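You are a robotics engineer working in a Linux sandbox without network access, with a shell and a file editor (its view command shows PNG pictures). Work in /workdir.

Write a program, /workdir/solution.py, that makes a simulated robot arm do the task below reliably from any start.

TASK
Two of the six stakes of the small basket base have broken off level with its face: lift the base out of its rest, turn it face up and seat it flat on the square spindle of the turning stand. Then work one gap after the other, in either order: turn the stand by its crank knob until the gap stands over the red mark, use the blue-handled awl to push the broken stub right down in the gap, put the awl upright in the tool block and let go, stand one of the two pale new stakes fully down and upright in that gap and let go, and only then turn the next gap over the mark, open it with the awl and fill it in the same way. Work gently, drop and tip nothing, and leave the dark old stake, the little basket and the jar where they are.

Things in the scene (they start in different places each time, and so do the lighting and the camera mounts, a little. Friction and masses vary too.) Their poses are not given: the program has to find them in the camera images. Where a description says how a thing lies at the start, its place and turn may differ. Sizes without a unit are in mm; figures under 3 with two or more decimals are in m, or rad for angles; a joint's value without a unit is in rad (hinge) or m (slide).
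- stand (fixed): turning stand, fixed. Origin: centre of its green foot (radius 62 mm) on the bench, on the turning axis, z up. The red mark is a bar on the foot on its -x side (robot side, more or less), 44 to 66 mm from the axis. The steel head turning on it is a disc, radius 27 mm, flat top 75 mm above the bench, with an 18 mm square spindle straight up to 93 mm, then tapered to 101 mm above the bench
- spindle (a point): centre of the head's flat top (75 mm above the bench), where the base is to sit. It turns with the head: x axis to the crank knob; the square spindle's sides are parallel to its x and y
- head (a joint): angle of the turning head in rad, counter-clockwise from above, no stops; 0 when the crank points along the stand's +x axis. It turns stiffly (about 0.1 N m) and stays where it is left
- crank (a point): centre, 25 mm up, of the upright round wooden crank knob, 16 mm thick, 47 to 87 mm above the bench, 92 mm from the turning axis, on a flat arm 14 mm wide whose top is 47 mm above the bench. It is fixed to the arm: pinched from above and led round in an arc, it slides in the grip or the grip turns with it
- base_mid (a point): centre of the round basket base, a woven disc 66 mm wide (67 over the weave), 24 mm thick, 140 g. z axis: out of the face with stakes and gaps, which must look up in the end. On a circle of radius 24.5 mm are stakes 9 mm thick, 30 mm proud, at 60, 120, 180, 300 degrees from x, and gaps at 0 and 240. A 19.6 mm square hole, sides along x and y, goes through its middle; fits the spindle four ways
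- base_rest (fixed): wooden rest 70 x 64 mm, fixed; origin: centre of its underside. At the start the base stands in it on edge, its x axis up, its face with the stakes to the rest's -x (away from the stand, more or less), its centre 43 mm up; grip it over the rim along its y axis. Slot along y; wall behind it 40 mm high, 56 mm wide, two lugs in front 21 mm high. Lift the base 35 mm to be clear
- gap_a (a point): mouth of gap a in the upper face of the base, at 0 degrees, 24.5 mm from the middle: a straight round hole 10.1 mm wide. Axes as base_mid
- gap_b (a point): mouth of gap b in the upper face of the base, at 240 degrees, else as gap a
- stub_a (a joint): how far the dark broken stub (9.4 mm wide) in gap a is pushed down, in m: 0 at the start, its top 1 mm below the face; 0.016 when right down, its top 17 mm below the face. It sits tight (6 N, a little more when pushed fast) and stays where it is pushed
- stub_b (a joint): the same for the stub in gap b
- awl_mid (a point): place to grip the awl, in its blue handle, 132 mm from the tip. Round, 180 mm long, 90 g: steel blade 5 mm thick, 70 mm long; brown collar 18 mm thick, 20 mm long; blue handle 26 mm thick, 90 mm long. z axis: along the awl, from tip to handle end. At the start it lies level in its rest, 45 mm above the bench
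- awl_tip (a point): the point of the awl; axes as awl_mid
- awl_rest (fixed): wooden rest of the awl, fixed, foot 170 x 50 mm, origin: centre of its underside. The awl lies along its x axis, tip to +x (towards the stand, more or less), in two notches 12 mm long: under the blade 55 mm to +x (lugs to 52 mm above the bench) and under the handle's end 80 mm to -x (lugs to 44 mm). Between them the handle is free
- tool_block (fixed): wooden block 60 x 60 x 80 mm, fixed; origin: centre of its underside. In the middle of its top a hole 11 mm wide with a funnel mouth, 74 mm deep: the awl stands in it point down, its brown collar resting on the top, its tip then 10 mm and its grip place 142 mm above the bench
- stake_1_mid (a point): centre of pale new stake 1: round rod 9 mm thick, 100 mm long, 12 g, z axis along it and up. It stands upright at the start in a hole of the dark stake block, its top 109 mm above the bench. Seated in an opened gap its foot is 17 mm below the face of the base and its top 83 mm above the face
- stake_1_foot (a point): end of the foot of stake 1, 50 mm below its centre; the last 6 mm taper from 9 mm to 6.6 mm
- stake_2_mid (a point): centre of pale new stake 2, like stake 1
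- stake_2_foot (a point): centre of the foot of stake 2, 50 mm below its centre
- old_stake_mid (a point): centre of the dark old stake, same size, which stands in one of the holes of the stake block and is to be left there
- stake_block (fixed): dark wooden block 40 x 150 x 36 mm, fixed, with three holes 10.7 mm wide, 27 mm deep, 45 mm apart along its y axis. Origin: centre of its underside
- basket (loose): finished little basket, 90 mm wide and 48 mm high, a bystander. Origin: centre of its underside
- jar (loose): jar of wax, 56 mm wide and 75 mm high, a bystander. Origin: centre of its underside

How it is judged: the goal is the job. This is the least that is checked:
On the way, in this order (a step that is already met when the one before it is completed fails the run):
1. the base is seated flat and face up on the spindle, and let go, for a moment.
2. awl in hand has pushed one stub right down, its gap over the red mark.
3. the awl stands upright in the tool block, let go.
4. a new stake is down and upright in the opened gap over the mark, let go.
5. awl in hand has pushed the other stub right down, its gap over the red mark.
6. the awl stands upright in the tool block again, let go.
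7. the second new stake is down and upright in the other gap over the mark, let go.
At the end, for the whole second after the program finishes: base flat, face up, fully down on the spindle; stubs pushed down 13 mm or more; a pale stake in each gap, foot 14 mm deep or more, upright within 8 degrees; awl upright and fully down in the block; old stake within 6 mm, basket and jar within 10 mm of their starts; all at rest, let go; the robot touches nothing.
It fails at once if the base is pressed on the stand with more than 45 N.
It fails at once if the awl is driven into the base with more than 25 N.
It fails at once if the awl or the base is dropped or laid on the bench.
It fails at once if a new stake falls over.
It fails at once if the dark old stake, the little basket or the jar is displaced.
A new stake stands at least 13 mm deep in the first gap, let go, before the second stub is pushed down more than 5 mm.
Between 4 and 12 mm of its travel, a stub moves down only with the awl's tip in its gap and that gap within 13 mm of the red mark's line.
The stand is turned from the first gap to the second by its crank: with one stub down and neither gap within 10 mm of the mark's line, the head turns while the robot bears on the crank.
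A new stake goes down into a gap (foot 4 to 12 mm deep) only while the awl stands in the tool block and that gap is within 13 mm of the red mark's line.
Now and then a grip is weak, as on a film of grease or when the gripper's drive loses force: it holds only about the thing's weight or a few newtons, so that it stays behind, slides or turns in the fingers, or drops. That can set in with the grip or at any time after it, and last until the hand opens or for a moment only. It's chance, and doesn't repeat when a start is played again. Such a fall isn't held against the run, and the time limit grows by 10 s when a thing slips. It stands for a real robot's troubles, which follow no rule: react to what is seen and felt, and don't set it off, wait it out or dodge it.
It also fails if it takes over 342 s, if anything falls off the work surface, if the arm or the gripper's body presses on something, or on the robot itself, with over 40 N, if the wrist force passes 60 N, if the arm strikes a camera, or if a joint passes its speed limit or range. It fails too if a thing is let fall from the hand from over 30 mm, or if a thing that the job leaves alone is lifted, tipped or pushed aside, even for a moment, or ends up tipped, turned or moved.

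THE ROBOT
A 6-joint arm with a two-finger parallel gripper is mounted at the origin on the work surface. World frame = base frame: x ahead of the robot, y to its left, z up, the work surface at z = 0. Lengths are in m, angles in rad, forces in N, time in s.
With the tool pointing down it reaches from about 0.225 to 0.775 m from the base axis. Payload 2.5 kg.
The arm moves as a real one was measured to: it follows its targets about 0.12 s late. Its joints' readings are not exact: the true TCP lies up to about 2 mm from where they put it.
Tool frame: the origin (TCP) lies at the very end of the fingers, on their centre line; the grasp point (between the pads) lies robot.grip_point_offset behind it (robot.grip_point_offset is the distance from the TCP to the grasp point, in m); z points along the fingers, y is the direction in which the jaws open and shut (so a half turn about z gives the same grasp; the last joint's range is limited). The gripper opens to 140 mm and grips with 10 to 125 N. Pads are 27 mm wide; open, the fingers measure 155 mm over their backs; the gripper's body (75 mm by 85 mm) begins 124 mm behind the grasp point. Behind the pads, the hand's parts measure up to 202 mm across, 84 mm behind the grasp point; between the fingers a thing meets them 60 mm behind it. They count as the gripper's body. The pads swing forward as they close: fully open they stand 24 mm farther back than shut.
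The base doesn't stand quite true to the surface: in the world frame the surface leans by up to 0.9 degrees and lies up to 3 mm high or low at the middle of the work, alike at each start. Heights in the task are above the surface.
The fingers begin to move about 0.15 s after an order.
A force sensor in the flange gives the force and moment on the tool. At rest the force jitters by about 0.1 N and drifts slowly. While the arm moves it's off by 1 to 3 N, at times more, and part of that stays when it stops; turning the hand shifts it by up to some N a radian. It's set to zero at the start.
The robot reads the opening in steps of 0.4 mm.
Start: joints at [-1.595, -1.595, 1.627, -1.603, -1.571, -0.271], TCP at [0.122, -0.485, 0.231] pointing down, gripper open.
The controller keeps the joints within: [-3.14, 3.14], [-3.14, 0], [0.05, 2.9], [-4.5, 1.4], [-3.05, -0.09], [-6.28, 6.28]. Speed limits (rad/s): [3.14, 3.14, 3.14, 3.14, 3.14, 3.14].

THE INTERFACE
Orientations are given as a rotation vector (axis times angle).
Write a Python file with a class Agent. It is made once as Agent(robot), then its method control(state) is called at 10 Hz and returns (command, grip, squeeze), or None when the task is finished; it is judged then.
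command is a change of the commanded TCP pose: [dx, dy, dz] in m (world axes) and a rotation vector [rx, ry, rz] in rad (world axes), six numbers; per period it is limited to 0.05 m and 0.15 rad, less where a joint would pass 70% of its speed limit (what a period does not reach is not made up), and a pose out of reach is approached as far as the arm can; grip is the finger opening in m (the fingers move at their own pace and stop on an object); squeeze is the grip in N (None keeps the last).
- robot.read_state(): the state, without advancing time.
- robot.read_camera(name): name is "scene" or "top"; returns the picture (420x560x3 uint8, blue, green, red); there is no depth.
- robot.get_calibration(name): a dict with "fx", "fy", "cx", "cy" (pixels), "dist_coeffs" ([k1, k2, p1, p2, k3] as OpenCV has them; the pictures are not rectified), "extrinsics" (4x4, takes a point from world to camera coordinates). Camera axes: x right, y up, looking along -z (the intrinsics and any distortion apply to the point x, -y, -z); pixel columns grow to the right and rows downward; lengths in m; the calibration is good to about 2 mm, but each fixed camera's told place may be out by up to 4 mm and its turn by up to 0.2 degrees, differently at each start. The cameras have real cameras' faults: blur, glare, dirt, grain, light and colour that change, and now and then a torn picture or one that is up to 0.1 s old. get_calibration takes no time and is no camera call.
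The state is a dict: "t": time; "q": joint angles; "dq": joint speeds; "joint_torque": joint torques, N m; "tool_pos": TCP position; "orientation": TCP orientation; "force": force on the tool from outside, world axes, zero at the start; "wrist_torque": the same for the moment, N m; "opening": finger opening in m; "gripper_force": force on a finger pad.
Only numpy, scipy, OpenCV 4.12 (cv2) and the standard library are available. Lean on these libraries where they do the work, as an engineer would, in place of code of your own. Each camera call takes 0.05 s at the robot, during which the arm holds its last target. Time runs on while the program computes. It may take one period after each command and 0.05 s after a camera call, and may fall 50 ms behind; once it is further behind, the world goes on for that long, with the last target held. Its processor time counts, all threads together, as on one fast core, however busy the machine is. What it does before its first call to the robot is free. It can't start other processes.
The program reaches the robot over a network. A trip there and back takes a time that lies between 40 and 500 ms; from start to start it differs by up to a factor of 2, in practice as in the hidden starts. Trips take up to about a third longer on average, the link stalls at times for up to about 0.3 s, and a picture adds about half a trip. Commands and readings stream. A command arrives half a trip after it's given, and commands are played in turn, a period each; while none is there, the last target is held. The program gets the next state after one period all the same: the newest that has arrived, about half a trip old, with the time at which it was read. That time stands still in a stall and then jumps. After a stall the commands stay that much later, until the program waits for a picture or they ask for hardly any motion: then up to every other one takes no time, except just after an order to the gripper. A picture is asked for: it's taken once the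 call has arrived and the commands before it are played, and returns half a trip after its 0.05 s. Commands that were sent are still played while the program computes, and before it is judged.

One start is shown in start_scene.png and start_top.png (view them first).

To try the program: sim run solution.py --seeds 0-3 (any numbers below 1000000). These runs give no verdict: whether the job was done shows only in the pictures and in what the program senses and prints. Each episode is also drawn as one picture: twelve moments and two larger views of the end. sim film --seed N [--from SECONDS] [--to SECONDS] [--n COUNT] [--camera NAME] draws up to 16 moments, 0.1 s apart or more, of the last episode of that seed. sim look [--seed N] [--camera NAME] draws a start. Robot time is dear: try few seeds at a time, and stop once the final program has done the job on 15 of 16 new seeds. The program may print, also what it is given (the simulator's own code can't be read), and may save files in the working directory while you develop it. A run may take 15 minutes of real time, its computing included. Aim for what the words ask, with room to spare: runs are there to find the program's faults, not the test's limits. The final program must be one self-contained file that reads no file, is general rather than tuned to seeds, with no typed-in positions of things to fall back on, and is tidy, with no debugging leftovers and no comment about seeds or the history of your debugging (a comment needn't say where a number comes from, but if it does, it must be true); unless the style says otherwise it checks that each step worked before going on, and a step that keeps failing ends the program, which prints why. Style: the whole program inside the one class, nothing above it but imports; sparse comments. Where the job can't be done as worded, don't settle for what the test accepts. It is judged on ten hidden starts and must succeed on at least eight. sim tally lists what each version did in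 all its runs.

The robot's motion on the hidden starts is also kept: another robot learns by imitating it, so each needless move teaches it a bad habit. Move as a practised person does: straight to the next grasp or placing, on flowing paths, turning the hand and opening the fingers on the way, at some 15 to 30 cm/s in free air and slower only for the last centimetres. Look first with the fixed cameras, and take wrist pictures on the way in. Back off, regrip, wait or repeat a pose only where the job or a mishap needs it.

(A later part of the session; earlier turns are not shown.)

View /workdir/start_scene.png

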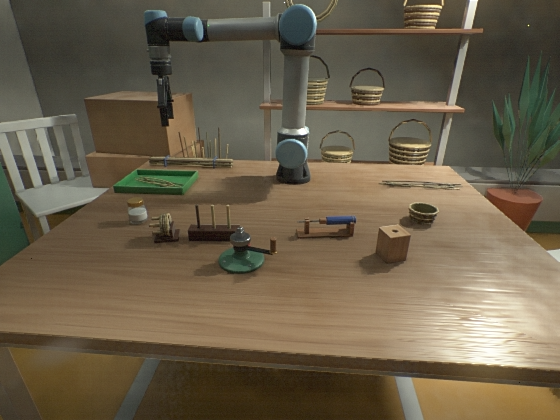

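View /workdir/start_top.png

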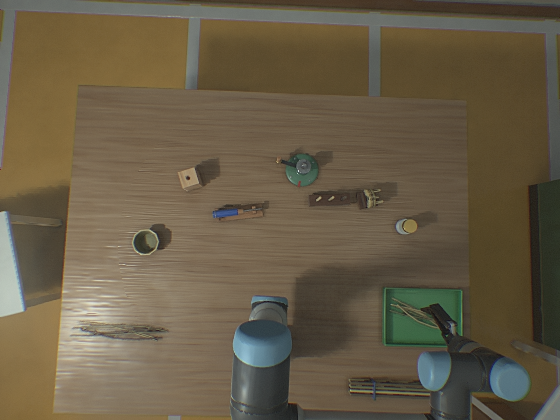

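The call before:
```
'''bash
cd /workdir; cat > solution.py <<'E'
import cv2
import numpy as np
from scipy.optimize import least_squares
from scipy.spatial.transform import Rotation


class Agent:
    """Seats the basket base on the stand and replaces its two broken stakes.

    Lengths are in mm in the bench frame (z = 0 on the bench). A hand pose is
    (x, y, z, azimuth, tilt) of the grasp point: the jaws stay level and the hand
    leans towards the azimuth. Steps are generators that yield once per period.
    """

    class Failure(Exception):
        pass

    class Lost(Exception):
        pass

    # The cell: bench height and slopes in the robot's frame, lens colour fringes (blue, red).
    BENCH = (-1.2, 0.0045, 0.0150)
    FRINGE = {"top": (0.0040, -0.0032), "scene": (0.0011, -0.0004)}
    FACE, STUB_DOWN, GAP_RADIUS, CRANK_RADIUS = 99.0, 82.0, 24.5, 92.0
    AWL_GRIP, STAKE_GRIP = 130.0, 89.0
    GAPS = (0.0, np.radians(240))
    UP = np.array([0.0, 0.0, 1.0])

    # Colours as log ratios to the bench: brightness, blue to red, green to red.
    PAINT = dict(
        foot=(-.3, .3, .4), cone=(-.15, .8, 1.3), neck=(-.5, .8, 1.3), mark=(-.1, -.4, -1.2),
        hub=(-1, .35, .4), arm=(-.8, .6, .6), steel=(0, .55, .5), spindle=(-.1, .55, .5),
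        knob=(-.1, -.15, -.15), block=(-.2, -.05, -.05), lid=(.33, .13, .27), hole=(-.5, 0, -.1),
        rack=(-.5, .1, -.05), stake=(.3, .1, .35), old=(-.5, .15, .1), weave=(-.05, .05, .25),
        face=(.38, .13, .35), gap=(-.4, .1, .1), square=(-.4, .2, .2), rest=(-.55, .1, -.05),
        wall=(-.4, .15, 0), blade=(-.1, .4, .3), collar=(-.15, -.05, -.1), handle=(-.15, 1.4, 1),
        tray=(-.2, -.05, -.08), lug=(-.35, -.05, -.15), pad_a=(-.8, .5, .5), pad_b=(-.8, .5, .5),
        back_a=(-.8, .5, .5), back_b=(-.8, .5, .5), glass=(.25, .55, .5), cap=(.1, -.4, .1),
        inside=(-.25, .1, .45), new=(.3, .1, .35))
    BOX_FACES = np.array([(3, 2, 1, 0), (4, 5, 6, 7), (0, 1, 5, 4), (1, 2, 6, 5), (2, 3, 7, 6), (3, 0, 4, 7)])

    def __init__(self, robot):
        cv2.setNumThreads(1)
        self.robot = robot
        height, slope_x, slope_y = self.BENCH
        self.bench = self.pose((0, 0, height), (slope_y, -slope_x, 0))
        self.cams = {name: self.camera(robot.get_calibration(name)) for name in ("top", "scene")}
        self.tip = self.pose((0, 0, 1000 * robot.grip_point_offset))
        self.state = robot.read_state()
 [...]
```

View /workdir/pics/a.png

```text
data/s0_37089.pkl 2.85s stand 1.43/0.58 awl_rest 1.40/0.82 basket 1.19/0.49 jar 1.18/0.50 rack 0.83/0.43 rest 0.95/0.70 block 0.95/0.69
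    [ 0.7 -0.4  0.6 -2.3 -0.3  0.3 -0.3  0.8  0.5 -0.6  0.4 -2.3 -0.9  0.4 -0.8  0.3  0.1  0.1  0.1  0.1] [0.92 0.92 0.97 0.84 0.97]
data/s10_70277.pkl 2.73s stand 1.40/0.97 awl_rest 1.36/0.98 basket 0.91/0.57 jar 1.24/0.36 rack 0.92/0.78 rest 0.89/0.60 block 1.27/0.56
    [ 0.5 -0.1  0.4 -0.1  0.   0.4  0.   0.9  0.2 -0.6  0.2 -0.8 -0.8  0.3 -0.7  0.4 -0.  -0.2 -0.  -0.2] [0.9  0.88 0.93 0.82 0.97]
data/s11_70733.pkl 2.72s stand 1.43/0.58 awl_rest 1.41/0.79 basket 1.07/0.60 jar 1.12/0.44 rack 0.84/0.42 rest 0.82/0.65 block 1.21/0.60
    [-0.2 -0.  -0.1 -0.  -0.4  0.4 -0.4  1.4 -0.3 -0.5 -0.2 -1.1  0.4  0.1  0.3  2.6  0.5 -0.2  0.4 -0.4] [0.89 0.9  0.95 0.71 0.96]
data/s1_37103.pkl 2.73s stand 1.33/1.10 awl_rest 1.38/0.84 basket 0.91/0.68 jar 1.24/0.32 rack 0.78/0.75 rest 1.03/0.59 block 1.13/0.58
    [ 1.9 -0.1  0.7 -0.2 -0.4  0.3 -0.4  1.9 -1.6 -0.1 -0.7 -1.9  0.3  0.4  0.2  1.1  0.3 -0.2  0.2 -0.4] [0.92 0.9  0.7  0.84 0.95]
data/s2_58486.pkl 2.93s stand 1.40/0.86 awl_rest 1.41/0.82 basket 0.91/0.65 jar 1.24/0.48 rack 0.81/0.70 rest 0.81/0.52 block 0.90/0.56
    [ 0.4 -0.3  0.3 -0.6 -0.7  0.3 -0.6  1.8  0.2 -0.6  0.1 -2.1 -0.9  0.5 -2.1  0.5  1.   0.2  0.7  0. ] [0.88 0.86 0.94 0.85 0.95]
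data/s3_58515.pkl 2.84s stand 1.46/1.03 awl_rest 1.37/1.09 basket 0.81/0.60 jar 1.20/0.40 rack 0.75/0.69 rest 0.82/0.62 block 1.18/0.46
    [ 2.  -0.1  0.6 -0.2  0.2  0.4  0.2  0.8 -0.2 -0.2 -0.2 -0.4 -0.4  0.3 -0.4  0.6 -0.2 -0.5 -0.2 -0.6] [0.86 0.92 0.94 0.78 0.94]
data/s4_58557.pkl 2.83s stand 1.46/0.76 awl_rest 1.33/0.68 basket 1.20/0.59 jar 1.08/0.51 rack 0.85/0.60 rest 0.94/0.70 block 0.99/0.50
    [ 1.  -1.   0.6 -1.3 -0.2  0.4 -0.2  2.2  0.4 -0.7  0.3 -0.8 -0.9  0.6 -0.7  2.6 -0.2  0.4 -0.1  0.5] [0.86 0.9  0.92 0.81 0.97]
data/s5_58724.pkl 2.82s stand 1.39/0.92 awl_rest 1.40/1.08 basket 0.70/0.57 jar 1.22/0.54 rack 0.93/0.68 rest 0.89/0.46 block 0.89/0.71
    [ 1.1 -0.1  0.7 -0.2 -0.2  0.2 -0.1  2.4  0.  -0.6  0.  -1.7 -0.1  0.5 -0.1  1.2 -0.6 -0.2 -0.4 -0.2] [0.91 0.86 0.93 0.75 0.93]
data/s6_64832.pkl 2.89s stand 1.41/0.48 awl_rest 1.33/0.67 basket 0.95/0.53 jar 1.12/0.30 rack 0.68/0.56 rest 0.85/0.57 block 1.04/0.46
    [ 0.4 -0.4  0.3 -0.4 -0.2  0.4 -0.1  0.6  1.3 -0.8  0.9 -1.5 -1.   1.  -0.7  0.9 -0.3 -0.2 -0.2 -0.2] [0.92 0.89 0.96 0.79 0.96]
data/s7_65152.pkl 2.85s stand 1.45/0.97 awl_rest 1.35/0.79 basket 0.83/0.56 jar 1.14/0.18 rack 0.78/0.63 rest 0.87/0.50 block 1.01/0.53
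    [ 0.9 -0.   0.6 -0.1  0.1  0.4  0.1  1.1  0.1 -0.3  0.1 -0.5 -1.3  0.5 -1.   0.6 -0.2 -0.6 -0.1 -1. ] [0.92 0.86 0.94 0.84 0.96]
data/s8_65166.pkl 3.00s stand 1.47/0.58 awl_rest 1.45/0.81 basket 1.07/0.74 jar 1.28/0.49 rack 0.83/0.69 rest 0.75/0.51 block 1.16/0.52
    [ 1.5  0.   0.8  0.1 -1.   0.1 -0.8  2.3  0.1 -0.3  0.1 -0.4 -0.4  0.2 -0.3  0.2  0.2 -0.2  0.1 -0.4] [0.92 0.91 0.92 0.85 0.96]
data/s9_65404.pkl 3.03s stand 1.44/0.41 awl_rest 1.30/0.95 basket 0.89/0.32 jar 1.09/0.41 rack 0.62/0.48 rest 0.65/0.51 block 1.03/0.54
    [ 0.8 -0.2  0.5 -0.3  0.2  0.4  0.1  2.1 -0.3 -0.5 -0.2 -1.  -0.6  0.6 -0.5  0.7 -0.1 -0.1 -0.  -0.1] [0.93 0.86 0.94 0.82 0.93]
```

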